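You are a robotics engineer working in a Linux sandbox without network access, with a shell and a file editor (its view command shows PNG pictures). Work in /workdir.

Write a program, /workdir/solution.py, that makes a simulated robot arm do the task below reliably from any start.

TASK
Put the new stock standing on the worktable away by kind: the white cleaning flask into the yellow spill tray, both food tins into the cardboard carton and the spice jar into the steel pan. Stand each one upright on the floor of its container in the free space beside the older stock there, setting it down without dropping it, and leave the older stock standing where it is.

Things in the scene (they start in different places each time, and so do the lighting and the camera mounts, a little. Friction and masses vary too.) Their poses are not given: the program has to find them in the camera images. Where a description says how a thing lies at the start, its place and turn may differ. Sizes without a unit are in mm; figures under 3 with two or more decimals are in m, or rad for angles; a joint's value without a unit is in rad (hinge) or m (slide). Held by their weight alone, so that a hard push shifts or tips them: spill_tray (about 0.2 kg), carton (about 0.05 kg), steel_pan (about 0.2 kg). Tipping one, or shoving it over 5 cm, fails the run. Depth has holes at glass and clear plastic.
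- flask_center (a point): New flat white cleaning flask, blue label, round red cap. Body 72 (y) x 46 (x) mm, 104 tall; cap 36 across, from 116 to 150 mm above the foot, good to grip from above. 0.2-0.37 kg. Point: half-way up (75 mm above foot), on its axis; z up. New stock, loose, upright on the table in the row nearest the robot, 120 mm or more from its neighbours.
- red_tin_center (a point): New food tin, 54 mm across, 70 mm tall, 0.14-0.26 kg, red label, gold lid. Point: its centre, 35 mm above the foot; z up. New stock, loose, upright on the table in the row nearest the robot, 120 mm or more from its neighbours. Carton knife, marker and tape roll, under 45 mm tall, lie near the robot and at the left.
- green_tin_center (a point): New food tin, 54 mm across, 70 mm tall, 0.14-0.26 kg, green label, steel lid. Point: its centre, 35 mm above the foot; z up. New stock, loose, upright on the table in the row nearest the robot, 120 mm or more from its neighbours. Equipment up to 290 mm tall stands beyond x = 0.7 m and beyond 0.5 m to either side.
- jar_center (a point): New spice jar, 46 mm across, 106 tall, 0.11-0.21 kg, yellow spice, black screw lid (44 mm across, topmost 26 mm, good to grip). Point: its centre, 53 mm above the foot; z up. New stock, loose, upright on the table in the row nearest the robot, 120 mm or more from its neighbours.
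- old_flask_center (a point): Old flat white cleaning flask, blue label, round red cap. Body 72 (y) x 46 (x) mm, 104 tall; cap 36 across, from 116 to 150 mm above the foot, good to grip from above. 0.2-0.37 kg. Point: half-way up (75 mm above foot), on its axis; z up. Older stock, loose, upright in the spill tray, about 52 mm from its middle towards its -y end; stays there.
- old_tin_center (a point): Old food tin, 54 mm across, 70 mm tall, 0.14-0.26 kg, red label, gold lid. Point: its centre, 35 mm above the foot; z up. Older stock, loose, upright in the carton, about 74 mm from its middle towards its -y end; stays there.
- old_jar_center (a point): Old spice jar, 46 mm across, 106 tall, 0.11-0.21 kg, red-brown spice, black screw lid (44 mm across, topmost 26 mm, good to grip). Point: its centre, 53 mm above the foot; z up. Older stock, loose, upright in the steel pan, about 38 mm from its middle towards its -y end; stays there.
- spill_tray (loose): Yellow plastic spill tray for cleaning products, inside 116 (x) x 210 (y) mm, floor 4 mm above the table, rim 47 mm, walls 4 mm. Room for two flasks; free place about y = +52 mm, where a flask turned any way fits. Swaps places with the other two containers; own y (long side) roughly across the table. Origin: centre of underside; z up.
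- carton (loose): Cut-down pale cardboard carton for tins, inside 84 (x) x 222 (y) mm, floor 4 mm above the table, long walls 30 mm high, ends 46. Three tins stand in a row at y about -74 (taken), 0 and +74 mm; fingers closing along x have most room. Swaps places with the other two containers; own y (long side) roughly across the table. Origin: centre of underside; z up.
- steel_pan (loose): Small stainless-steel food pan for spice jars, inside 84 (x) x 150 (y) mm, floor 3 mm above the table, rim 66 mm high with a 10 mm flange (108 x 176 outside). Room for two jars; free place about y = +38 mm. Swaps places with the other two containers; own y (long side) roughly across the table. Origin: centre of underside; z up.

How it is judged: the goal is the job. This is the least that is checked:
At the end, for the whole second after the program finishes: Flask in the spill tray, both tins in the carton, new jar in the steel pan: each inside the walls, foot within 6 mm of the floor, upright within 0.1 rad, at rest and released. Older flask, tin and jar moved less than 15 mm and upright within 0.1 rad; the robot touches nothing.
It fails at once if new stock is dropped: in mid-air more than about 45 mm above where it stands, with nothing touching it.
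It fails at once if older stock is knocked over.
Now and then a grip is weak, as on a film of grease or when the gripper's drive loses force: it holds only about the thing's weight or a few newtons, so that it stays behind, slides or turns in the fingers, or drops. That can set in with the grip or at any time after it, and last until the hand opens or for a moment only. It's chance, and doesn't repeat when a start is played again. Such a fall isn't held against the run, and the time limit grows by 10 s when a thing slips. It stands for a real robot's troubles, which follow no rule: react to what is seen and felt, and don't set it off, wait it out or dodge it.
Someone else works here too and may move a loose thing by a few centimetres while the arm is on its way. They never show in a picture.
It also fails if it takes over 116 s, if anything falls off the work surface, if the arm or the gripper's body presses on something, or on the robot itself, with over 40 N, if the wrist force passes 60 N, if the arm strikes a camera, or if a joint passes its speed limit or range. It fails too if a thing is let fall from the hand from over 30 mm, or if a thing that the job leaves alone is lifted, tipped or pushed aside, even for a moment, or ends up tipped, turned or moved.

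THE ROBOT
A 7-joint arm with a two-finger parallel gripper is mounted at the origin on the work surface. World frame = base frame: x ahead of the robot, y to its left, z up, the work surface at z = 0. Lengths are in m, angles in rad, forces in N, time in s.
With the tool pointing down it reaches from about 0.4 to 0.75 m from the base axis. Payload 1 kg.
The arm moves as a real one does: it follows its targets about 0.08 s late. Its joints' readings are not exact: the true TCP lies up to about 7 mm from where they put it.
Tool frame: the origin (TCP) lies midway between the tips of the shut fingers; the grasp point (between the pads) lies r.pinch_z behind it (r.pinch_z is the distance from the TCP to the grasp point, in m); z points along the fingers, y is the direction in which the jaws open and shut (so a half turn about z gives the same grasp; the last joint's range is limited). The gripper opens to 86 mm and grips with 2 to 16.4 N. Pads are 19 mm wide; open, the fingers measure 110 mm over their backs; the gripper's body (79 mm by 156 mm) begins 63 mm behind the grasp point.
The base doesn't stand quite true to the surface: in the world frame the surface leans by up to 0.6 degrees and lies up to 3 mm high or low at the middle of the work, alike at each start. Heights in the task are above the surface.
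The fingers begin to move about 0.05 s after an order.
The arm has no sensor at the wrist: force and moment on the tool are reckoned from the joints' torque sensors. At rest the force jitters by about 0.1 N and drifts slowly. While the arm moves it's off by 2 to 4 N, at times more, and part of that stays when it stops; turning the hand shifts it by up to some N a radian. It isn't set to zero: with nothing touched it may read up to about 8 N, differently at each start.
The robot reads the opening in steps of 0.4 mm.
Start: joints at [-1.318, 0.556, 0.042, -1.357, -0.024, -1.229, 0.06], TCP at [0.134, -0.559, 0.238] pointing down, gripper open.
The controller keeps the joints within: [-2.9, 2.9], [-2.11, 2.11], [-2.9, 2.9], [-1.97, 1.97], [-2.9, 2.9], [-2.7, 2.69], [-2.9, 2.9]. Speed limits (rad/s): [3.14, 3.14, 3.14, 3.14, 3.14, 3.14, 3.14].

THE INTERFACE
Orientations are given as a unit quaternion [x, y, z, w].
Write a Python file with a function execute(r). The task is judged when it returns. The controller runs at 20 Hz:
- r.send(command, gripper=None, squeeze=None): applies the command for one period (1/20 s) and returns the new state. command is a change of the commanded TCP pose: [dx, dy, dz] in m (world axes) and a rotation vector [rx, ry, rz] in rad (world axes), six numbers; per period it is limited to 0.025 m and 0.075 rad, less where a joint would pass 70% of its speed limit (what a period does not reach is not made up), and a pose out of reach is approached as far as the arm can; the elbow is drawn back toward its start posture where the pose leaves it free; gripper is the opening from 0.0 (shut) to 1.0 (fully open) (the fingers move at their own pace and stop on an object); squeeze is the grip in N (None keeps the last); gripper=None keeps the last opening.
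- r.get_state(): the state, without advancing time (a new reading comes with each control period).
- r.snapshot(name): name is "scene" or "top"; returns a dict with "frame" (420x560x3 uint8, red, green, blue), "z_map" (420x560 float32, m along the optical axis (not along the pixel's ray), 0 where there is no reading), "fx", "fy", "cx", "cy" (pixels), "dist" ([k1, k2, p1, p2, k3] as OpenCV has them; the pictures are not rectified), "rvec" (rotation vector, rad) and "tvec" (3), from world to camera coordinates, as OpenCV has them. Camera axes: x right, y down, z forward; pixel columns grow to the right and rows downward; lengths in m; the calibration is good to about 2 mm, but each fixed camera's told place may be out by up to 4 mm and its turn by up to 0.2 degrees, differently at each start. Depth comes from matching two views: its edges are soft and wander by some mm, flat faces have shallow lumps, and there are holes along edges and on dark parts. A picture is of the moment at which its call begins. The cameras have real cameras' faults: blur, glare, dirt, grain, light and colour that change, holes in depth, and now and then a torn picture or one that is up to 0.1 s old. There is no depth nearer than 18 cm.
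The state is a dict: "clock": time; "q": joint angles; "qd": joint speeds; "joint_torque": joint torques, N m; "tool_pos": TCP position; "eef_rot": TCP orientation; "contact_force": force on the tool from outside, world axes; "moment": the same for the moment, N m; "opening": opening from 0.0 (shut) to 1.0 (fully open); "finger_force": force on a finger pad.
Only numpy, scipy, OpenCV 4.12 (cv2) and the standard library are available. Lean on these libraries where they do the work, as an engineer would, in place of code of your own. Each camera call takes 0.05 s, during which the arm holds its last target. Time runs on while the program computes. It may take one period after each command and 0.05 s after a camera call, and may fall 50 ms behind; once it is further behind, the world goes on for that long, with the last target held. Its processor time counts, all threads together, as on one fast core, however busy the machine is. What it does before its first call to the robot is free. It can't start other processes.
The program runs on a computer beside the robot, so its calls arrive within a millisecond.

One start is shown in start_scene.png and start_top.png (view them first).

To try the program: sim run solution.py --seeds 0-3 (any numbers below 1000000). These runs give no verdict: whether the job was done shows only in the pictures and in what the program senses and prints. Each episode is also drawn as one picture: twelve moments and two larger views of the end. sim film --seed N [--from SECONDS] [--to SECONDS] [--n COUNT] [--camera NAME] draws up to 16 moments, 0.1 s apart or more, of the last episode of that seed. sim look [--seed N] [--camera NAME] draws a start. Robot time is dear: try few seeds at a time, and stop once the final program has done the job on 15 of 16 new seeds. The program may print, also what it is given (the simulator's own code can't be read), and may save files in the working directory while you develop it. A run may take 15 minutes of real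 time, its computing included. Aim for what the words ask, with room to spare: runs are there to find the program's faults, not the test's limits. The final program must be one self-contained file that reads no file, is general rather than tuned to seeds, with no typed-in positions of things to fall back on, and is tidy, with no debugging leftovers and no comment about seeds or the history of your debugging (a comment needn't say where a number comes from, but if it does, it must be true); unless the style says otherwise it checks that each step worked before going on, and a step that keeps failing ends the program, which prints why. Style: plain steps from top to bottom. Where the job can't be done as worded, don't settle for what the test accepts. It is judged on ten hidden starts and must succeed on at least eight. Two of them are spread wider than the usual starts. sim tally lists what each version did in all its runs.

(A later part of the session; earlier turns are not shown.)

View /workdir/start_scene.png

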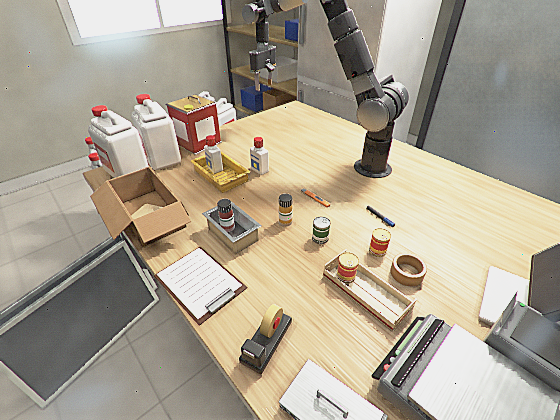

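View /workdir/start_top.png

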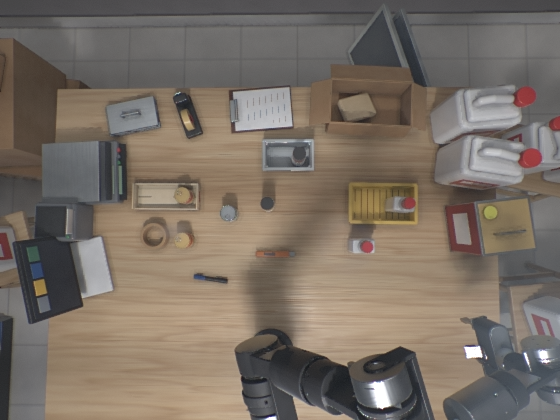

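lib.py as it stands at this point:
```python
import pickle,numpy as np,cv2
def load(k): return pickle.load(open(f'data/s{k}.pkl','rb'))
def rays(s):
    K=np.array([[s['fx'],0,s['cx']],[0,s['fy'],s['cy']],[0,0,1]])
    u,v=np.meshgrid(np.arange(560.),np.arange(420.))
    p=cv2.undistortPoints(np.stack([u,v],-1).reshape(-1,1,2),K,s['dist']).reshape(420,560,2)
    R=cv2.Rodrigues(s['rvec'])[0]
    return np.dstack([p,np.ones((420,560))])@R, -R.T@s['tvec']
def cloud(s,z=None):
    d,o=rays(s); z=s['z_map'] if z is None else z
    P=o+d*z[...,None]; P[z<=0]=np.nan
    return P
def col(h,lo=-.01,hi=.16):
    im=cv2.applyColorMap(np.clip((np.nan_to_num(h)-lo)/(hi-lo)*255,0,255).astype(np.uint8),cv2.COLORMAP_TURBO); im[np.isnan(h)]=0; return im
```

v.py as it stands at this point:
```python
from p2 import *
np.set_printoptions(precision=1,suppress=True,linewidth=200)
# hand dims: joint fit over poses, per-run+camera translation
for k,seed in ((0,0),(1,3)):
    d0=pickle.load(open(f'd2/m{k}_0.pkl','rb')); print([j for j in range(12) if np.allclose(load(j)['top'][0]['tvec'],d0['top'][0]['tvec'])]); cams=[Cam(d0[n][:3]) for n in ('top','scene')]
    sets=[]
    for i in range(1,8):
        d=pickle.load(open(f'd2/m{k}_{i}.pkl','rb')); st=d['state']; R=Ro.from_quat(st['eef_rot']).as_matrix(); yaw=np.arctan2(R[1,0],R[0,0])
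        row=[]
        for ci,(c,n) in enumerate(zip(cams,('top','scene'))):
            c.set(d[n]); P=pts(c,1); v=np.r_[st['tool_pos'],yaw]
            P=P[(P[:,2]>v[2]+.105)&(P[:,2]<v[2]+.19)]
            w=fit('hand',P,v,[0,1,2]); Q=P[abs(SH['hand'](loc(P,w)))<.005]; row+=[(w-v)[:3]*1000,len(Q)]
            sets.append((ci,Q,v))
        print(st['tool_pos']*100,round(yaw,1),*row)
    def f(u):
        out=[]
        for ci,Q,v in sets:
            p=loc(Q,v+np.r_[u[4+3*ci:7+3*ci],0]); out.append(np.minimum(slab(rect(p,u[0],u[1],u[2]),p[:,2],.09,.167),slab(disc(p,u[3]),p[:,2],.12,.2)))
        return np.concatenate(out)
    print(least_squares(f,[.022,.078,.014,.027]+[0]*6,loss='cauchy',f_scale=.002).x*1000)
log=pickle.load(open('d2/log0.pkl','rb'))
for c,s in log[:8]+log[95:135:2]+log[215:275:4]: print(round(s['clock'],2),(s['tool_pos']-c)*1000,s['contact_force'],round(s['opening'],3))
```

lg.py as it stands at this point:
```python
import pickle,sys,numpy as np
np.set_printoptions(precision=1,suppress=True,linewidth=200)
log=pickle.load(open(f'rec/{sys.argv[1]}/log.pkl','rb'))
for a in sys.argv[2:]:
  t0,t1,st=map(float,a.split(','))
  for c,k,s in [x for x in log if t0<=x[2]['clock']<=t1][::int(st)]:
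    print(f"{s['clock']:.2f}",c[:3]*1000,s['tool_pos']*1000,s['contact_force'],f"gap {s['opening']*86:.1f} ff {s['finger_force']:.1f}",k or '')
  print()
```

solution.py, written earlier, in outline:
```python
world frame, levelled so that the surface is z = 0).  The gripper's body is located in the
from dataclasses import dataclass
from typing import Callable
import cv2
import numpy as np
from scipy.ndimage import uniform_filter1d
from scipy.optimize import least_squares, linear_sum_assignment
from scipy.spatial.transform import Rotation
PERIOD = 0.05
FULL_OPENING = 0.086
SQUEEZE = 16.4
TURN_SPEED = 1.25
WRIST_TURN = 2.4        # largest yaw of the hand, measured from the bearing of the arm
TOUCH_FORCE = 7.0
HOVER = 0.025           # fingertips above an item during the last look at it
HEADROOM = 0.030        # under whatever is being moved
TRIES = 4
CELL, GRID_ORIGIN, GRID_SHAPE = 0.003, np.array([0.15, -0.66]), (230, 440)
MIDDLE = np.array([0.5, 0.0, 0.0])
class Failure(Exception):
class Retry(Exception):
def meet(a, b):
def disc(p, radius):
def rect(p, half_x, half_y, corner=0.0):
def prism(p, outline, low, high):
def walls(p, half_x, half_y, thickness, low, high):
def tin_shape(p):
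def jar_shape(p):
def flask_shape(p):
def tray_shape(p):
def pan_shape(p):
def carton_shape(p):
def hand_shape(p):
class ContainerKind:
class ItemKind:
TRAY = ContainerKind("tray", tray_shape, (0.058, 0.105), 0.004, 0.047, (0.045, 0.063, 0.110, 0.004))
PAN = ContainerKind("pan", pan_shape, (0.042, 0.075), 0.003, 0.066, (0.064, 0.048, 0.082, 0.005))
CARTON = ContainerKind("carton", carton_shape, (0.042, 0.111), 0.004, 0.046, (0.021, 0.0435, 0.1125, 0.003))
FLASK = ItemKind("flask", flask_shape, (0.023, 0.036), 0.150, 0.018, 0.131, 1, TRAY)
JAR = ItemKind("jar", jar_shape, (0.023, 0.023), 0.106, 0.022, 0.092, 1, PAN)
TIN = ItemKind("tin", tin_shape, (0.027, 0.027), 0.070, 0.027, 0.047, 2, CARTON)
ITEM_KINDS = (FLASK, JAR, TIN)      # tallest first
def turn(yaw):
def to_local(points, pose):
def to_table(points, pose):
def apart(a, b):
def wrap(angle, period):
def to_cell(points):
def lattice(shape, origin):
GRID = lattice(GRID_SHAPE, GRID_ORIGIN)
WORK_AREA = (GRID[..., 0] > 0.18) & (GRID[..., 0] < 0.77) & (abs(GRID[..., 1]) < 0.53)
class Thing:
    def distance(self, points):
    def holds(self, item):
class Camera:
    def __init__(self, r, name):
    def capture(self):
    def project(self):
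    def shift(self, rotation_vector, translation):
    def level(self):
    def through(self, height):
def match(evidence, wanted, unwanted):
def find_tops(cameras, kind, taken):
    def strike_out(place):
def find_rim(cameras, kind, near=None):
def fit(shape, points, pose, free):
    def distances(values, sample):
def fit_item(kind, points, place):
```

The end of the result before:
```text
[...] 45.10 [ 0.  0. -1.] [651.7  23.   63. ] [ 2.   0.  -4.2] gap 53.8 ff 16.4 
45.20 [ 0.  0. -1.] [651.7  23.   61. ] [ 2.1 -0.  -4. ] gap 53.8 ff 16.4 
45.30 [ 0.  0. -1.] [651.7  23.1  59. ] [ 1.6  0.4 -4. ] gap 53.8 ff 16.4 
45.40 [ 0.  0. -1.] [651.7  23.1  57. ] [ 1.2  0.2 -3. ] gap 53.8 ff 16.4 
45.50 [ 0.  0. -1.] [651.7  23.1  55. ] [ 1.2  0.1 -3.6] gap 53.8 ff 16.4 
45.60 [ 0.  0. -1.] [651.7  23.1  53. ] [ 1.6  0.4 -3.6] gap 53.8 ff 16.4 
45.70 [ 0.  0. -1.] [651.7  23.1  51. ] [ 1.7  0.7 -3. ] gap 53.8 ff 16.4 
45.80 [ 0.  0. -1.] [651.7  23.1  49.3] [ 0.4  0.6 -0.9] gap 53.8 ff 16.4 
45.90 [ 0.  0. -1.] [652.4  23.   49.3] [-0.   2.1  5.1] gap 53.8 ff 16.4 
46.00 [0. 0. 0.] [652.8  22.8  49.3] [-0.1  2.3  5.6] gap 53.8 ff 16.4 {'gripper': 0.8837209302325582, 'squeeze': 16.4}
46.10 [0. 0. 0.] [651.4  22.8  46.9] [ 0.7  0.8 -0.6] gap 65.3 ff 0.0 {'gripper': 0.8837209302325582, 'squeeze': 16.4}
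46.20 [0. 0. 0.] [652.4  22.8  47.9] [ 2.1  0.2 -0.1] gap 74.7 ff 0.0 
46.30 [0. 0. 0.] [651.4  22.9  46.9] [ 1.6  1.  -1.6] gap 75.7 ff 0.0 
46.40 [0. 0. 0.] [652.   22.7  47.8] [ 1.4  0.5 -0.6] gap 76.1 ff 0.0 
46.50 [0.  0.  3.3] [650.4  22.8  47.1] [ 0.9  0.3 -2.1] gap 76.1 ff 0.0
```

```bash
cd /workdir; cat > rp.py <<'E'
import pickle,glob,sys,numpy as np,cv2
from lib import col
import solution as S
from scipy.spatial.transform import Rotation as Ro
np.set_printoptions(precision=1,suppress=True,linewidth=220)
class R:
    pinch_z=.0115
    def __init__(s,tag):
        s.sh=sum((pickle.load(open(f,'rb')) for f in sorted(glob.glob(f'rec/{tag}/s*.pkl'))),[]); s.i=0
        s.looks=list(range(8,len(s.sh),6))
    def snapshot(s,n): x=s.sh[s.i]; assert x[0]==n; s.i+=1; return x[2]
    def get_state(s): return s.sh[max(s.i-1,0)][1]
    def at(s,sc,t):
        s.i=min(s.looks,key=lambda i:abs(s.sh[i][1]['clock']-t))
        for c in sc.cameras: c.capture()
        st=s.get_state(); M=Ro.from_quat(st['eef_rot']).as_matrix(); return np.r_[st['tool_pos'],np.arctan2(M[1,0],M[0,0])]
    def frames(s): return [x[2]['frame'] for x in s.sh[s.i-6:s.i] if 'frame' in x[2]]
def views(sc,pose,zlo=-.2,zhi=.1,w=.1,sc_=2000):
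    out=[]
    for a in (0,1,2):
        im=np.zeros((int((zhi-zlo)*sc_),int(2*w*sc_),3),np.uint8)
        for g in np.arange(-.3,.3,.01):
            i=int((zhi-g)*sc_); j=int((g+w)*sc_)
            if 0<=i<len(im): im[i]=90 if abs(g)<1e-6 else 30
            if 0<=j<im.shape[1]: im[:,j]=90 if abs(g)<1e-6 else 30
        for ci,c in enumerate(sc.cameras):
            T=S.to_local(c.points,pose); T=T[(abs(T[:,0])<w)&(abs(T[:,1])<w)&(T[:,2]>zlo)&(T[:,2]<zhi)]
            if a<2: T=T[abs(T[:,1-a])<.045]; u,v=T[:,a],T[:,2]
            else: T=T[T[:,2]<.03]; u,v=T[:,0],T[:,1]
            im[np.clip((zhi-v)*sc_,0,len(im)-1).astype(int),np.clip((u+w)*sc_,0,im.shape[1]-1).astype(int),2-ci]=255
        out.append(im)
    return np.hstack(out)
def crop(r,sc,p,h=50,size=400):
    f=r.frames()[-1]; c=sc.cameras[1]; q=c.matrix@(c.axes.T@(p[:3]-c.origin)); u,v=(q[:2]/q[2]).astype(int)
    return cv2.resize(cv2.copyMakeBorder(f[:,:,::-1],h,h,h,h,0)[v:v+2*h,u:u+2*h],(size,size),interpolation=cv2.INTER_CUBIC)
E
cat > v.py <<'E'
from rp import *
r=R('6592'); sc=S.Scene(r); print([round(r.sh[i][1]['clock'],1) for i in r.looks])
rows=[]
for t in (10.2,15.2,37.9,40.5):
    p=r.at(sc,t); p[:3]+=[.008,-.001,-.004]
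    rows.append(np.hstack([views(sc,p,-.15,.07),cv2.resize(crop(r,sc,p-[0,0,.03,0]),(440,440))]))
cv2.imwrite('pics/v.png',np.vstack(rows))
r.at(sc,99); sc.refresh()
for kind in S.ITEM_KINDS:
    for t in S.find_tops(sc.cameras,kind,[]):
        q=S.to_local(S.fit_item(kind,sc.points(),t)[0][:3],sc.containers[kind.home].pose)
        if abs(q[1])<.11: print(kind.name,q*1000)
E
python3 v.py; python3 lg.py 6592 36,38,2
```

View /workdir/pics/v.png

```text
[3.9, 6.8, 10.3, 15.2, 17.7, 20.5, 23.8, 32.9, 35.0, 37.9, 40.6, 47.1, 49.4, 52.3, 55.2, 62.4, 65.2]
flask [ 6.1 45.8  2.1]
flask [ -2.3 -49.8   2.8]
jar [ 1.9 33.6  2.8]
jar [ -3.7 -34.9   2.6]
tin [ 0.1 -4.9  0.3]
tin [ -0.6 -76.4   1.1]
tin [-1.5 66.5  1.4]
36.01 [ 0.   0.  -0.4] [488.3 208.8  83.5] [1.8 0.1 0.3] gap 86.1 ff 0.0 
36.11 [ 0.   0.  -2.7] [489.6 209.6  83.8] [2.5 0.3 0.4] gap 86.1 ff 0.0 
36.21 [ 0.  0. -4.] [490.3 210.1  78.9] [ 3.8  0.5 -0.3] gap 86.1 ff 0.0 
36.31 [ 0.  0. -4.] [488.9 209.6  69.6] [ 2.2  1.2 -1.7] gap 86.1 ff 0.0 
36.41 [ 0.  0. -4.] [488.7 209.6  61.2] [ 2.2  0.5 -1.5] gap 86.1 ff 0.0 
36.51 [ 0.  0. -4.] [488.8 209.6  53.3] [ 2.6  0.8 -1.2] gap 86.1 ff 0.0 
36.61 [ 0.   0.  -3.2] [488.8 209.6  45.4] [ 2.2  0.7 -1.2] gap 86.1 ff 0.0 
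36.71 [ 0.  0. -1.] [488.3 209.4  39. ] [ 1.8  0.6 -1. ] gap 86.1 ff 0.0 
36.81 [0. 0. 0.] [488.3 209.4  37.2] [ 2.4  0.1 -1. ] gap 86.1 ff 0.0 
36.91 [0. 0. 0.] [488.8 209.5  37.6] [ 3.4  0.4 -0.7] gap 86.1 ff 0.0 {'gripper': 0.0, 'squeeze': 16.4}
37.01 [0. 0. 0.] [488.5 209.4  37.4] [ 2.9  0.5 -1.3] gap 74.7 ff 0.0 {'gripper': 0.0, 'squeeze': 16.4}
37.11 [0. 0. 0.] [488.4 209.4  37.5] [ 2.9  0.1 -0.9] gap 57.1 ff 0.0 
37.21 [0. 0. 0.] [488.3 209.4  37.5] [ 3.3  0.1 -1.2] gap 53.8 ff 16.4 
37.31 [0. 0. 0.] [488.3 209.3  37.5] [ 3.4  0.1 -1.3] gap 53.8 ff 16.4 
37.41 [0. 0. 2.] [488.3 209.3  37.5] [ 3.5  0.3 -1.6] gap 53.8 ff 16.4 
37.51 [0.  0.  4.7] [485.3 208.2  38.2] [ 3.4  0.2 -4.1] gap 53.8 ff 16.4 
37.61 [0.  0.  2.2] [484.  207.3  47.1] [ 2.2 -1.4 -4.8] gap 53.8 ff 16.4 
37.71 [0.  0.  0.1] [489.1 209.5  55.5] [ 2.6  0.8 -2.1] gap 53.8 ff 16.4 
37.81 [0. 0. 0.] [487.7 209.1  55.6] [ 1.7  0.5 -3. ] gap 53.8 ff 16.4 
37.91 [0. 0. 0.] [488.3 209.4  56. ] [ 2.5  0.5 -2.7] gap 53.8 ff 16.4
```

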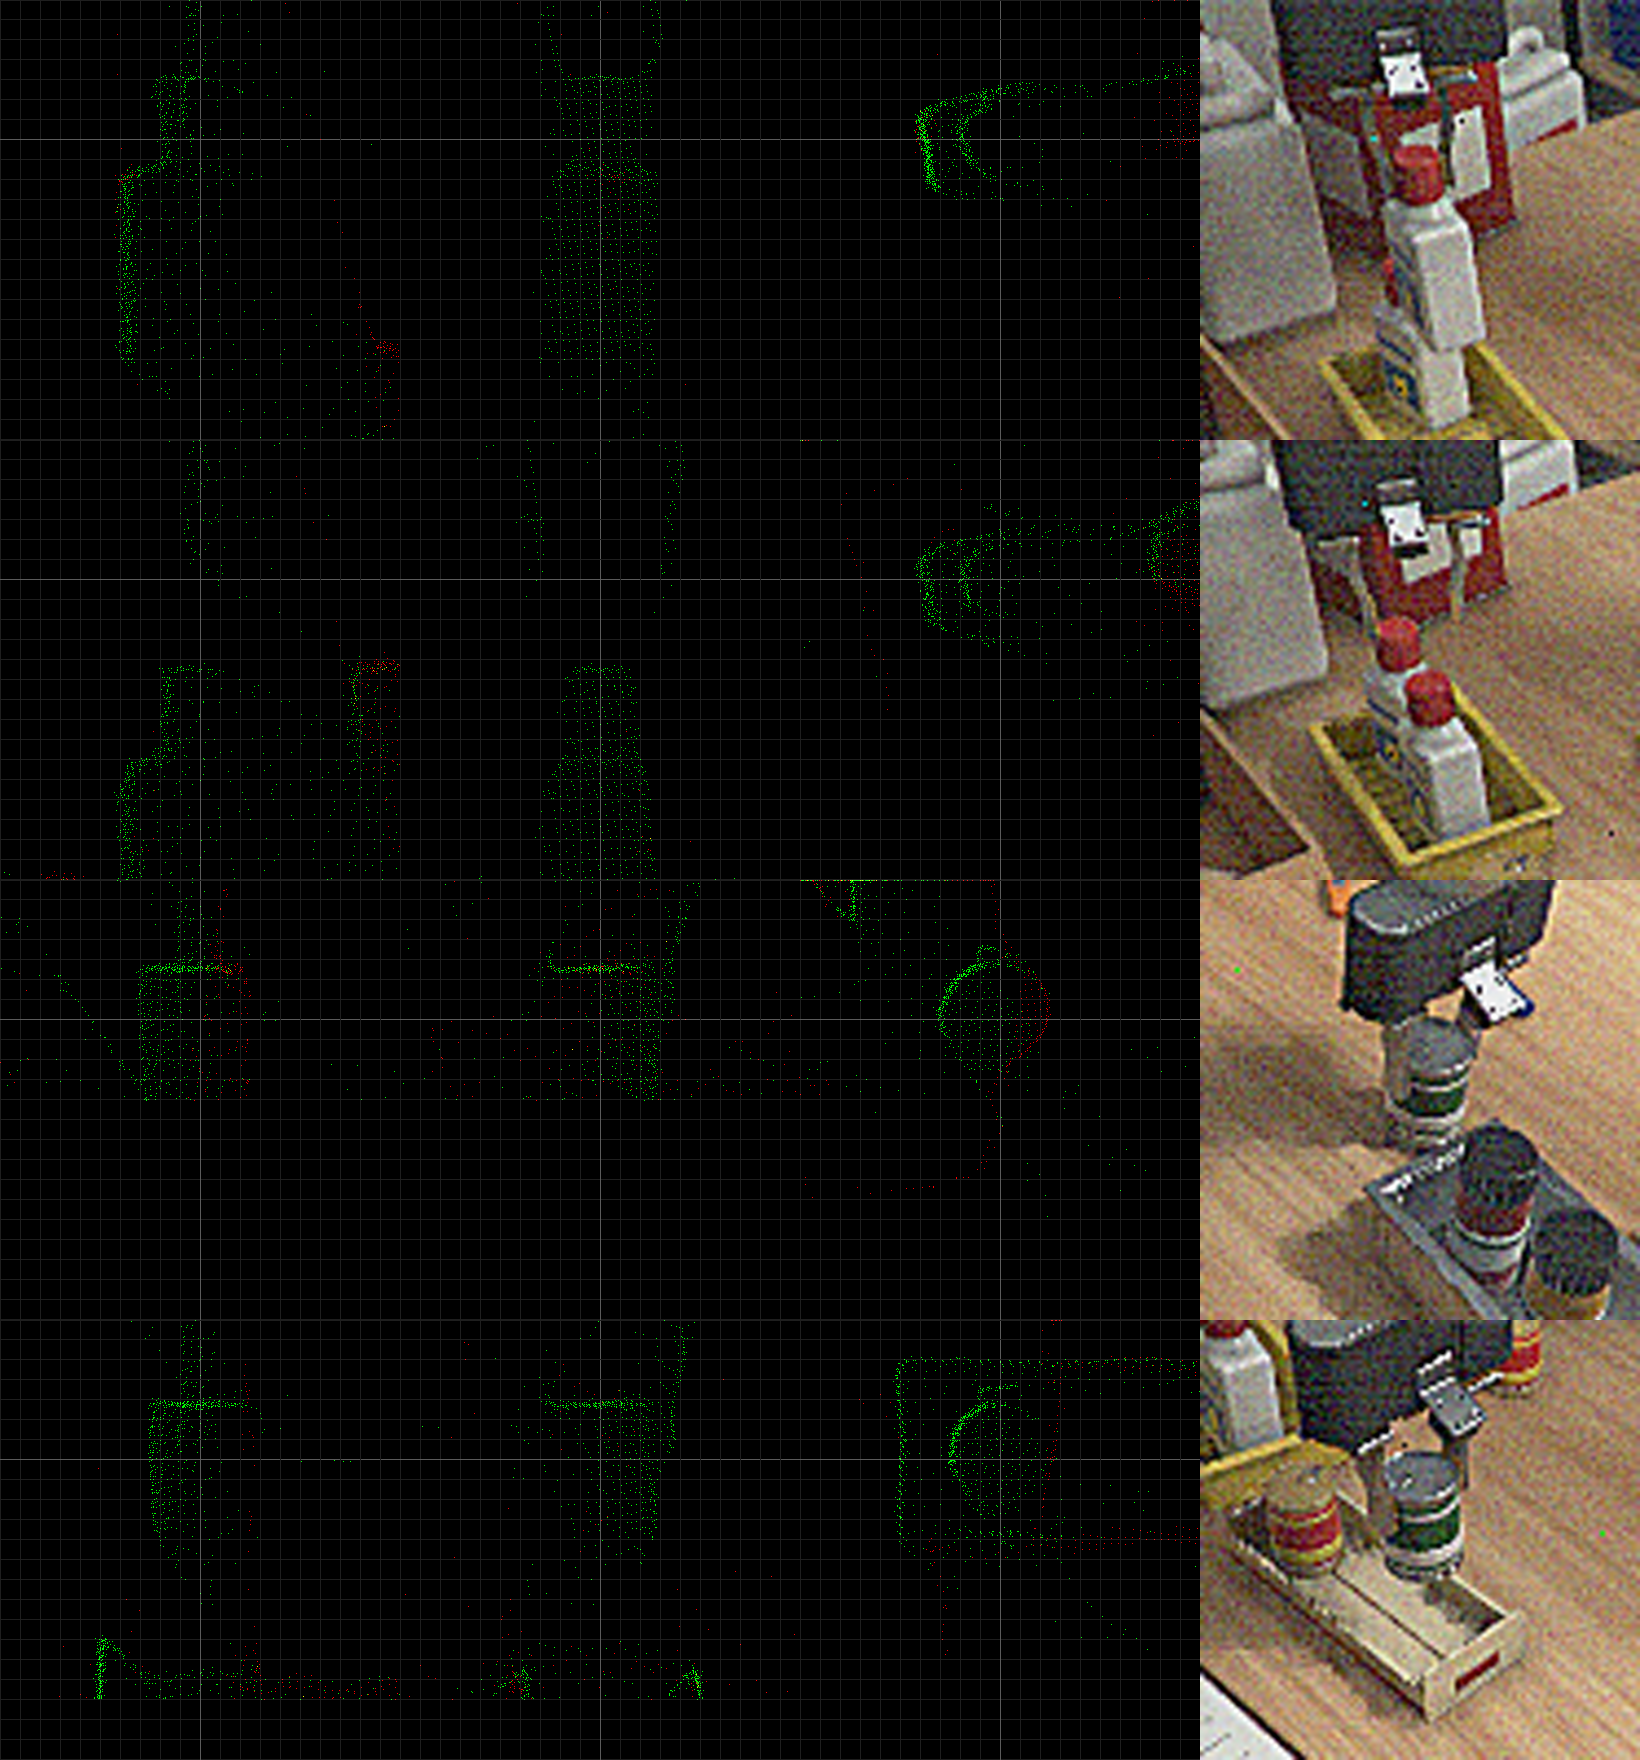

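```bash
cd /workdir; cat > v.py <<'E'
from rp import *
import copy
for tag in ('6592','8247'):
  r=R(tag); sc=S.Scene(r); ref={k:c.pose.copy() for k,c in sc.containers.items()}
  print(tag,[ (k.name,(p*100).round()) for k,p in ref.items()])
  old=[i for i in sc.items if sc.containers[i.kind.home].holds(i)]
  for i in r.looks:
    t=r.sh[i][1]['clock']; p=r.at(sc,t); row=[]
    for k,p0 in ref.items():
        q,n=S.fit_container(k,sc.points(),p0,old); row.append(f'{(q-p0)[[0,1,3]]*1000} {n}')
    P=sc.points(); h,n=S.fit(S.hand_shape,P[(S.apart(P,p)<.11)&(abs(P[:,2]-p[2]-.148)<.042)],p+[.005,0,-.003,0],[0,1,2])
    T=S.to_local(P,h); T=T[(np.hypot(T[:,0],T[:,1])<.014)&(T[:,2]<.05)&(T[:,2]>-.06)]
    print(f'{t:.1f}',*row,'| hand',(h-p)[:3]*1000,n,'z',round(h[2]*1000,1),'top',len(T),np.percentile(T[:,2],[50,80])*1000 if len(T) else '')
E
python3 v.py
```

```text
6592 [('tray', array([ 62., -32.,   0., -15.])), ('pan', array([ 57.,  35.,   0., -14.])), ('carton', array([67., -5.,  0.,  7.]))]
3.9 [-1.1  0.4 -2.2] 1446 [-0.2 -0.1 -2.3] 2360 [-0.   0.5  1.6] 1014 | hand [ 8.6  2.6 -2.6] 1558 z 180.8 top 62 [-36.5 -31.3]
6.8 [-1.  -0.2  5.8] 1454 [-0.4  0.1  3.1] 2380 [ 0.3 -0.   3.4] 1003 | hand [ 9.  -0.2 -2.4] 1417 z 140.0 top 23 [29.1 30.3]
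10.3 [-1.6 -0.9 13.3] 970 [ 0.  -0.2 -4.3] 2397 [-0.1 -0.   2.2] 985 | hand [ 7.1 -1.6 -4.2] 1432 z 257.1 top 16 [30.9 31.3]
15.2 [-0.2 -0.3 -8.9] 1042 [-0.2  0.1 -1.9] 2371 [0.1 0.4 3.9] 989 | hand [ 6.9 -2.8 -3.1] 1230 z 197.3 top 23 [-45.8 -45.3]
17.7 [-1.1  0.6 -2. ] 1420 [-0.1 -0.3 -1.2] 2200 [-0.1  0.2  2. ] 1000 | hand [ 7.8  0.2 -2.6] 2008 z 132.9 top 48 [-27.7 -26.1]
20.5 [-1.  -0.4 -1.1] 1423 [-0.1 -0.1  0.8] 2245 [-0.4  0.3 -0.2] 999 | hand [ 8.1 -0.1 -3.9] 1847 z 98.9 top 41 [25.6 26.5]
23.8 [-1.1 -0.4  1.9] 1407 [0.  0.  4.9] 2096 [-0.3  0.3  3.9] 1001 | hand [ 9.8  0.8 -4.1] 3713 z 220.1 top 156 [25.9 28.4]
32.9 [-1.  -0.8  4.1] 1414 [ 0.3 -0.2 -1.4] 1910 [0.  0.1 5.4] 1011 | hand [ 9.6  1.2 -5.1] 3035 z 150.1 top 144 [-41.2 -39.9]
35.0 [-1.7 -0.3  2.2] 1389 [ 0.4 -0.   0.5] 1708 [0.2 0.3 5.6] 994 | hand [ 8.6  0.6 -3.6] 2092 z 97.7 top 97 [-29.8 -27.4]
37.9 [-0.8 -0.1  3.2] 1424 [0.4 0.1 1.9] 1759 [-0.3 -0.1 -0.1] 1016 | hand [ 9.8  1.1 -4.3] 1892 z 51.8 top 64 [26.3 27.7]
40.6 [-1.2 -0.7  2.6] 1204 [ 0.4 -0.2  4.7] 2030 [-0.1  0.4  1.5] 793 | hand [ 8.6 -1.5 -3.7] 1848 z 132.0 top 50 [27.3 28.5]
47.1 [-1.4 -0.6  1.2] 1218 [ 0.2  0.1 -1.4] 2032 [-0.2  0.1  3.8] 766 | hand [ 8.6 -1.1 -4.3] 1790 z 113.4 top 45 [-42.5 -41.5]
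49.4 [-0.4 -0.2  6.3] 1429 [ 0.4  0.1 -0.9] 2027 [ 0.1  0.1 -1.5] 951 | hand [ 6.9 -1.4 -1.5] 927 z 97.3 top 24 [-29.9 -29.3]
52.3 [-1.1  0.4 -3.5] 1444 [ 0.6 -0.   2.9] 2028 [0.  0.7 1.2] 939 | hand [ 7.  -1.7 -2.2] 813 z 52.2 top 25 [33.6 34.9]
55.2 [-0.9 -0.3  2.1] 1181 [ 0.5 -0.2  4.2] 2043 [0.  0.2 3.4] 706 | hand [ 8.4 -2.1 -3.6] 1634 z 133.0 top 47 [33.8 35.1]
62.4 [-0.6 -0.1 -2.5] 1238 [ 0.5 -0.3  4.4] 2062 [0.2 0.2 2.8] 658 | hand [ 8.3 -1.8 -4.1] 1530 z 112.9 top 41 [-41. -40.]
65.2 [-0.6 -0.1 -2.7] 1448 [ 0.5 -0.3  4.4] 2038 [0.1 0.2 2.6] 888 | hand [ 7.3 -0.9 -0.4] 1040 z 244.6 top 0 
8247 [('tray', array([66.,  2.,  0.,  2.])), ('pan', array([62., 31.,  0., -1.])), ('carton', array([ 56., -39.,   0., -10.]))]
4.3 [-0.3  0.4  3.5] 2029 [0.2 0.3 1.6] 2151 [ 0.1  0.9 -1.5] 718 | hand [ 6.5  0.3 -3.6] 1946 z 179.8 top 4 [-29.8  -9.4]
5.8 [-0.3  0.5 -2.8] 2047 [ 0.3  0.1 17.4] 2192 [ 0.2  0.5 -0.6] 712 | hand [ 5.7 -3.2 -3. ] 1996 z 177.0 top 127 [-34.4 -27.2]
7.2 [-0.5  0.1  6.8] 2025 [ 0.3  0.5 12.6] 2244 [0.1 0.5 0.9] 728 | hand [ 6.2 -2.7 -2.3] 1943 z 176.0 top 72 [-26.3 -21.3]
10.2 [-0.5 -0.4  4.1] 2016 [-0.1  0.8  7.6] 2221 [0.1 0.7 1.3] 699 | hand [ 6.6 -2.6 -3.4] 1811 z 138.5 top 29 [31.  35.3]
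13.1 [-0.3 -0.4 -0.5] 1631 [ 0.1  0.8 15.3] 2152 [0.2 0.1 4.3] 730 | hand [ 6.5 -4.9 -3.3] 1780 z 259.7 top 22 [31.6 41.9]
17.9 [-0.2  0.1 -0. ] 1482 [-0.1  0.7  0.8] 2207 [0.2 0.8 3. ] 709 | hand [ 6.4 -5.1 -5. ] 1555 z 193.3 top 63 [-39.2 -23.9]
20.6 [ 0.6 -0.5  8.1] 1754 [0.4 0.3 9.3] 2307 [ 0.2  0.7 -0.8] 697 | hand [ 4.1 -4.6 -0.8] 824 z 136.4 top 16 [-31.7 -29.8]
23.4 [-0.   0.7 -0.7] 1788 [ 0.1 -0.   5.1] 2309 [ 0.   0.9 -0.1] 720 | hand [ 4.1 -5.1 -1. ] 699 z 100.6 top 20 [23.5 24.5]
28.0 [ 0.6 -0.3  0.1] 1763 [ 0.4  0.6 12.5] 1992 [0.  0.6 3.6] 722 | hand [ 6.7 -2.6 -4. ] 3394 z 216.4 top 115 [25.2 27. ]
33.7 [-0.  -0.4 11.2] 1777 [-0.1  0.3  2.7] 1724 [0.3 0.2 1.9] 714 | hand [ 6.6 -2.9 -5.2] 2818 z 150.0 top 133 [-40.4 -39.5]
36.0 [ 1.2 -0.1 -0.8] 1711 [ 0.4  0.5 14.5] 2033 [0.1 0.2 0.5] 708 | hand [ 5.2 -3.9 -1.7] 1525 z 100.2 top 39 [-33.4 -32.2]
38.9 [-0.2  0.2 12.3] 1730 [ 0.3  0.4 16.6] 2000 [-0.   0.2  2. ] 736 | hand [ 5.4 -3.4 -2.9] 1435 z 54.0 top 40 [33.1 34.3]
42.1 [ 0.5 -0.2 -1.5] 1776 [ 0.5  0.1 17.6] 2024 [0.4 0.4 2.5] 496 | hand [ 2.7 -6.3 -1.8] 981 z 137.0 top 23 [32.6 34. ]
49.5 [-0.6 -0.6  5.6] 1778 [ 0.4  0.7 17.7] 2009 [ 0.1 -0.1 -0.4] 504 | hand [ 2.5 -5.1 -2.7] 925 z 114.3 top 23 [-42.4 -41.3]
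51.6 [ 0.1 -0.  13.4] 1772 [0.5 0.8 8.6] 1987 [0.2 0.7 2.2] 698 | hand [ 5.6 -4.3 -3. ] 1353 z 96.0 top 36 [-27.7 -26.8]
54.5 [-0.2  0.   7.7] 1806 [ 0.3  0.  14.9] 1997 [-0.2 -0.1 -0.1] 718 | hand [ 5.3 -4.1 -2.8] 1275 z 55.9 top 29 [32.8 33.9]
57.6 [ 0.6 -0.4  3.9] 1785 [ 0.2  0.6 16. ] 2000 [1.3 1.5 7. ] 495 | hand [ 4.4 -5.7 -1.4] 891 z 138.4 top 26 [32.6 33.8]
62.9 [ 0.1 -0.5  9. ] 1779 [ 0.1  0.7 19.6] 2022 [0.5 1.  1.7] 468 | hand [ 2.4 -5.5 -2.8] 889 z 114.1 top 53 [-40.5 -37.8]
66.0 [-0.2  0.3  8.5] 1801 [ 0.1  0.8 11.8] 1980 [ 0.   0.4 -3.3] 649 | hand [ 5.8 -3.5 -0.2] 1612 z 243.7 top 0
```

```bash
cd /workdir; cat > v.py <<'E'
from rp import *
r=R('8247'); sc=S.Scene(r); print(sc.items[1].pose*1000); ims=[]
for t in (4.3,5.8,7.2):
    p=r.at(sc,t); tops=S.find_tops(sc.cameras,S.FLASK,[]); print(t,p*1000,[x*1000 for x in tops])
    for x in tops:
        q,n=S.fit_item(S.FLASK,sc.points(),x); print('   ',q*1000,n, S.fit(S.flask_shape,sc.points(),q,[0,1,2,3])[0]*1000)
    sc.refresh(); print(sc.items[1].pose*1000,sc.items[1].seen)
    ims.append(np.hstack([views(sc,p,-.18,.04),cv2.resize(crop(r,sc,p-[0,0,.03,0]),(440,440))]))
cv2.imwrite('pics/v.png',np.vstack(ims))
for tag in ('6592','8247'):
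  r=R(tag); sc=S.Scene(r); ref={k:c.pose.copy() for k,c in sc.containers.items()}
  old=[i for i in sc.items if sc.containers[i.kind.home].holds(i)]
  for i in r.looks:
    t=r.sh[i][1]['clock']; p=r.at(sc,t); row=[]
    for k,p0 in ref.items():
        if S.apart(p,p0)<.12:
            g,s=S.find_rim(sc.cameras,k,p0+[.02,-.015,0,.03]); q,n=S.fit_container(k,sc.points(),g,old); q2,n2=S.fit_container(k,sc.points(),q,old)
            print(tag,round(t,1),k.name,round(s,2),(g-p0)*1000,(q-p0)*1000,n,(q2-p0)*1000,n2,S.fit_container(k,sc.points(),p0,old)[1])
E
python3 v.py
```

View /workdir/pics/v.png

```text
[ 493.4  172.1   -0.8 2753.2]
4.3 [  492.6   167.7   183.4 -1334.7] [array([492., 198.,   0.]), array([663., -27.,   0.])]
    [ 493.   200.8   -1.3 1106.4] 508 [ 488.2  203.3   -1.9 1125. ]
    [ 662.8  -27.1    2.9 3020.6] 1117 [ 662.7  -27.1    2.9 3018.1]
[ 493.   200.8   -1.3 1106.4] True
5.8 [  488.6   201.4   180.  -1335.5] [array([486., 195.,   0.]), array([666., -24.,   0.])]
    [ 481.3  193.4   -0.5 2727.7] 1084 [ 481.3  193.4   -0.8 2732.8]
    [ 662.7  -27.4    2.4 -111.8] 1136 [ 662.8  -27.4    2.7 -112.4]
[ 481.3  193.4   -0.5 2727.7] True
7.2 [  475.5   196.5   178.2 -1334.9] [array([663., -27.,   0.]), array([486., 198.,   0.])]
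    [ 662.6  -27.3    3.1 3029. ] 1128 [ 662.8  -27.1    2.8 3024.2]
    [ 480.9  193.3   -0.7 2724.8] 1095 [ 480.9  193.3   -0.6 2725.8]
[ 480.9  193.3   -0.7 2724.8] True
6592 10.3 tray 0.7 [  2.7   0.7   0.  -20. ] [ 5.8  4.3  0.  -0.4] 1025 [6.  4.9 0.  2.9] 1015 970
6592 15.2 tray 0.7 [  2.7   0.7   0.  -20. ] [  1.8   0.7   0.  -38.3] 1049 [  1.2  -0.3   0.  -31. ] 1042 1042
6592 23.8 pan 0.73 [  2.7   1.8   0.  -20. ] [  3.6  -0.8   0.  -33.7] 2104 [ 5.5 -0.8  0.   5. ] 2101 2096
6592 32.9 pan 0.7 [  2.7   1.8   0.  -20. ] [ 0.4 -0.3  0.   2.6] 1911 [ 0.5 -0.2  0.   3.5] 1909 1910
6592 40.6 carton 0.66 [-2.1 -1.9  0.  30. ] [-0.1  0.4  0.   1.6] 793 [-0.1  0.5  0.   1.6] 793 793
6592 47.1 carton 0.64 [-2.1 -1.9  0.  30. ] [-0.2  0.1  0.   3.9] 766 [-0.2  0.1  0.   3.8] 766 766
6592 55.2 carton 0.62 [-2.1 -1.9  0.  30. ] [0.  0.2 0.  4.1] 706 [0.1 0.2 0.  4.5] 707 706
6592 62.4 carton 0.55 [-2.1 -1.9  0.  30. ] [0.2 0.2 0.  3.1] 660 [0.2 0.2 0.  3.1] 658 658
8247 13.1 tray 0.67 [ -0.3   3.1   0.  -20. ] [-0.6 -0.4  0.  -4.6] 1634 [-0.1 -0.5  0.   1.8] 1631 1631
8247 17.9 tray 0.67 [ -0.3   3.1   0.  -20. ] [-0.3  0.   0.  -1.4] 1483 [-0.3 -0.   0.  -0.8] 1485 1482
8247 28.0 pan 0.73 [-2.4 -1.6  0.  30. ] [-5.3  0.2  0.  18.1] 1975 [-5.3  0.8  0.  16.5] 1971 1992
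8247 33.7 pan 0.7 [-2.4 -1.6  0.  30. ] [-4.9 -4.5  0.  23.2] 1766 [-5.2 -4.7  0.  18.9] 1769 1724
8247 42.1 carton 0.55 [ -1.   -7.9   0.  -20. ] [0.4 0.4 0.  2.4] 494 [0.4 0.4 0.  2.5] 496 496
8247 49.5 carton 0.48 [ -1.   -4.9   0.  -20. ] [-0.  -0.8  0.  -5.1] 501 [ 0.1 -0.6  0.  -3.1] 500 504
8247 57.6 carton 0.46 [ -1.   -1.9   0.  -20. ] [1.2 1.5 0.  6.2] 495 [1.2 1.6 0.  6.2] 494 495
8247 62.9 carton 0.36 [ -1.   -4.9   0.  -20. ] [0.5 0.9 0.  1.6] 468 [0.5 1.  0.  1.7] 468 468
```

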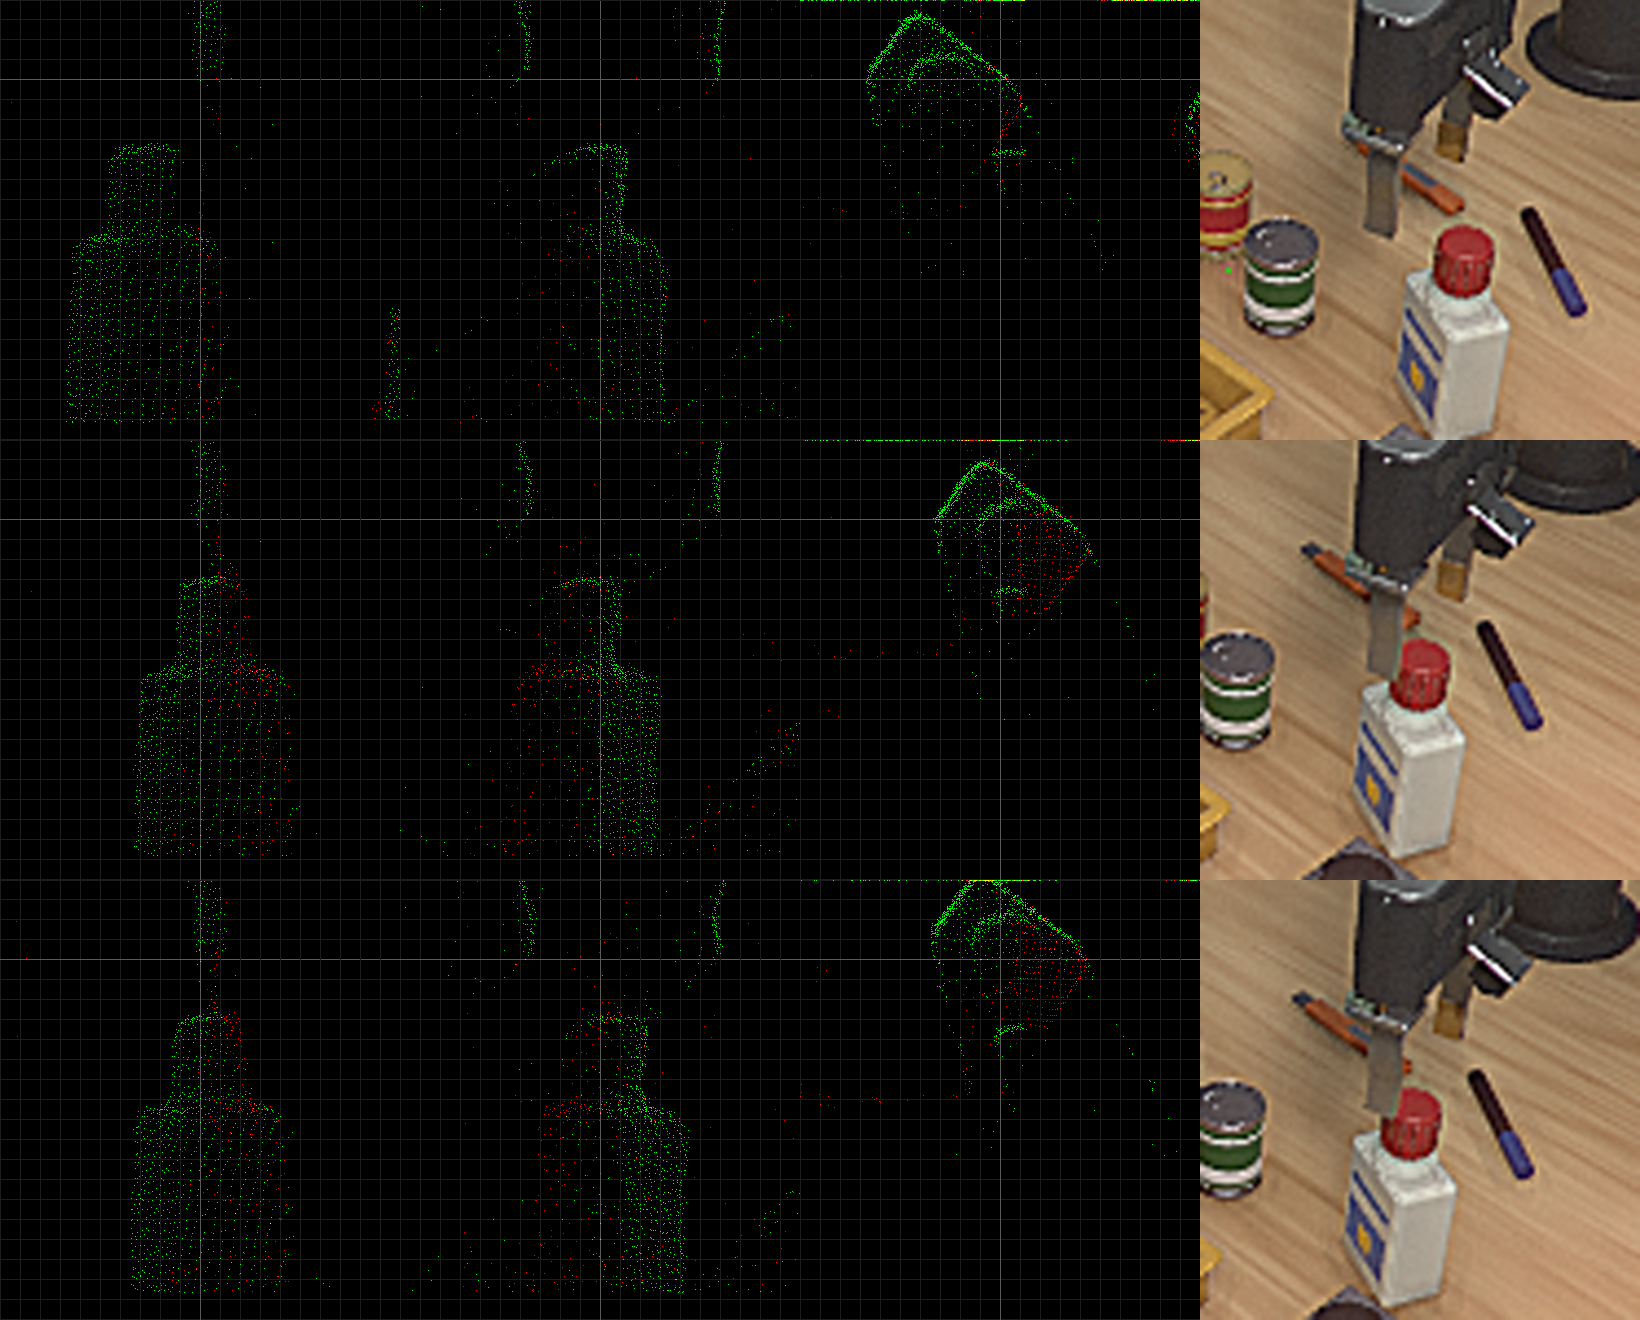

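```bash
cd /workdir; cat > v.py <<'E'
exec(open('off.py').read().split('ims=[]')[0])
np.set_printoptions(precision=1)
from solution import *
def sheet(p,hx,hy,lo,hi): return prism(p,abs(rect(p,hx,hy)),lo,hi)
def mk(dz):
  return {'tray':lambda p:np.minimum(walls(p,.060,.107,0,0,.047-dz),walls(p,.060,.107,.009,.047-dz,.047-dz)),
'pan':lambda p:np.minimum(walls(p,.043,.076,0,0,.066-dz),walls(p,.043,.076,.011,.066-dz,.066-dz)),
'carton':lambda p:np.minimum(walls(p,.0435,.1125,0,0,.030-dz),prism(p,meet(abs(p[...,0])-.044,abs(abs(p[...,1])-.1125)),0,.046-dz))}
scs=[S.Scene(R(k)) for k in range(12)]
rng=np.random.default_rng(0)
base=[];res={}
for sc in scs:
    E=np.array([[fit_item(i.kind,c.points,i.pose)[0] for i in sc.items] for c in sc.cameras]); D=(E[1]-E[0])[:,:2]; base.append(D.mean(0))
    for i,d in zip(sc.items,D): res.setdefault(i.kind.name,[]).append(d-D.mean(0))
for n,e in res.items(): e=np.array(e)*1000; print('  ',n,e.mean(0),e.std(0),abs(e).max(0))
for b in (0,.003,.005,.007,.009):
    sh=mk(b*.7); res={}
    for sc,b0 in zip(scs,base):
        for k,t in sc.containers.items():
            E=[]
            for c in sc.cameras:
                P=c.points; P=P[(apart(P,t.pose)<.16)&(P[:,2]<k.rim+.008)]
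                for i in sc.items: P=P[i.distance(P)>.007]
                u=P-c.origin; P=P+b*u/np.linalg.norm(u,axis=1)[:,None]
                E.append([fit(sh[k.name],P,t.pose+rng.uniform(-1,1,4)*[.007,.007,0,.04],[0,1,3])[0] for _ in range(4)])
            E=np.array(E); d=(E[1]-E[0])[:,[0,1,3]]; d[:,:2]-=b0
            res.setdefault(k.name,[]).extend(np.c_[d,np.tile(np.ptp(E[:,:,:2],axis=1).max(1),(4,1))])
    print(b)
    for n,e in res.items(): e=np.array(e)*1000; print('  ',n,e.mean(0),e.std(0),abs(e).max(0))
E
OMP_NUM_THREADS=1 python3 v.py
```

```text
   flask [ 0.6 -0.4] [0.8 1. ] [2.2 2.8]
   jar [0.3 0.2] [1.3 1.2] [2.8 3.2]
   tin [-0.6  0.1] [1.4 1.5] [3.3 5. ]
0
   tray [ 4.5  2.7 -2.8  0.3  0.1] [ 0.7  1.6 12.4  0.2  0.1] [ 5.7  6.  22.   0.8  0.3]
   pan [3.8 1.8 5.7 0.4 0.1] [1.2 2.  9.  0.6 0.1] [ 5.8  4.3 22.5  2.3  0.3]
   carton [ 1.9  1.8 -2.   0.   0. ] [0.8 1.5 7.  0.  0. ] [ 3.   4.2 15.9  0.1  0.1]
0.003
   tray [ 2.6  1.1 -2.3  0.3  0.2] [ 0.6  1.2 11.6  0.2  0.1] [ 3.8  3.7 20.4  0.7  0.4]
   pan [ 1.9 -0.   5.7  0.5  0.2] [1.1 1.9 9.  0.7 0.1] [ 3.8  5.1 23.8  2.9  0.5]
   carton [ 0.2  0.2 -1.7  0.   0. ] [0.8 1.4 6.9 0.  0. ] [ 1.5  3.3 15.5  0.1  0.1]
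0.005
   tray [ 1.4 -0.1 -2.3  0.3  0.2] [ 0.5  1.  12.5  0.3  0.1] [ 2.4  2.  24.3  1.   0.4]
   pan [ 0.6 -1.2  6.3  0.5  0.1] [1.2 1.8 8.  0.9 0. ] [ 2.7  6.1 25.2  3.4  0.2]
   carton [-0.9 -0.9 -1.6  0.   0. ] [0.8 1.4 6.7 0.  0. ] [ 2.3  4.3 14.8  0.1  0. ]
0.007
   tray [ 0.1 -1.2 -2.7  0.4  0.1] [ 0.5  0.8 12.8  0.3  0.1] [ 1.   2.6 25.7  1.3  0.3]
   pan [-0.7 -2.5  5.3  0.6  0.1] [1.2 1.7 8.2 0.9 0.1] [ 3.3  7.  20.3  3.6  0.3]
   carton [-2.  -2.  -1.3  0.   0. ] [0.9 1.4 6.5 0.  0. ] [ 3.4  5.2 14.2  0.1  0. ]
0.009
   tray [-1.2 -2.3 -2.2  0.4  0.2] [ 0.6  0.7 12.5  0.3  0.2] [ 2.6  3.5 25.7  1.1  0.6]
   pan [-2.  -3.7  5.7  0.6  0.1] [1.2 1.6 7.2 1.1 0.1] [ 4.7  7.8 21.4  4.1  0.3]
   carton [-3.1 -3.1 -1.1  0.1  0. ] [0.9 1.4 6.3 0.  0. ] [ 4.6  6.1 13.2  0.1  0.1]
```

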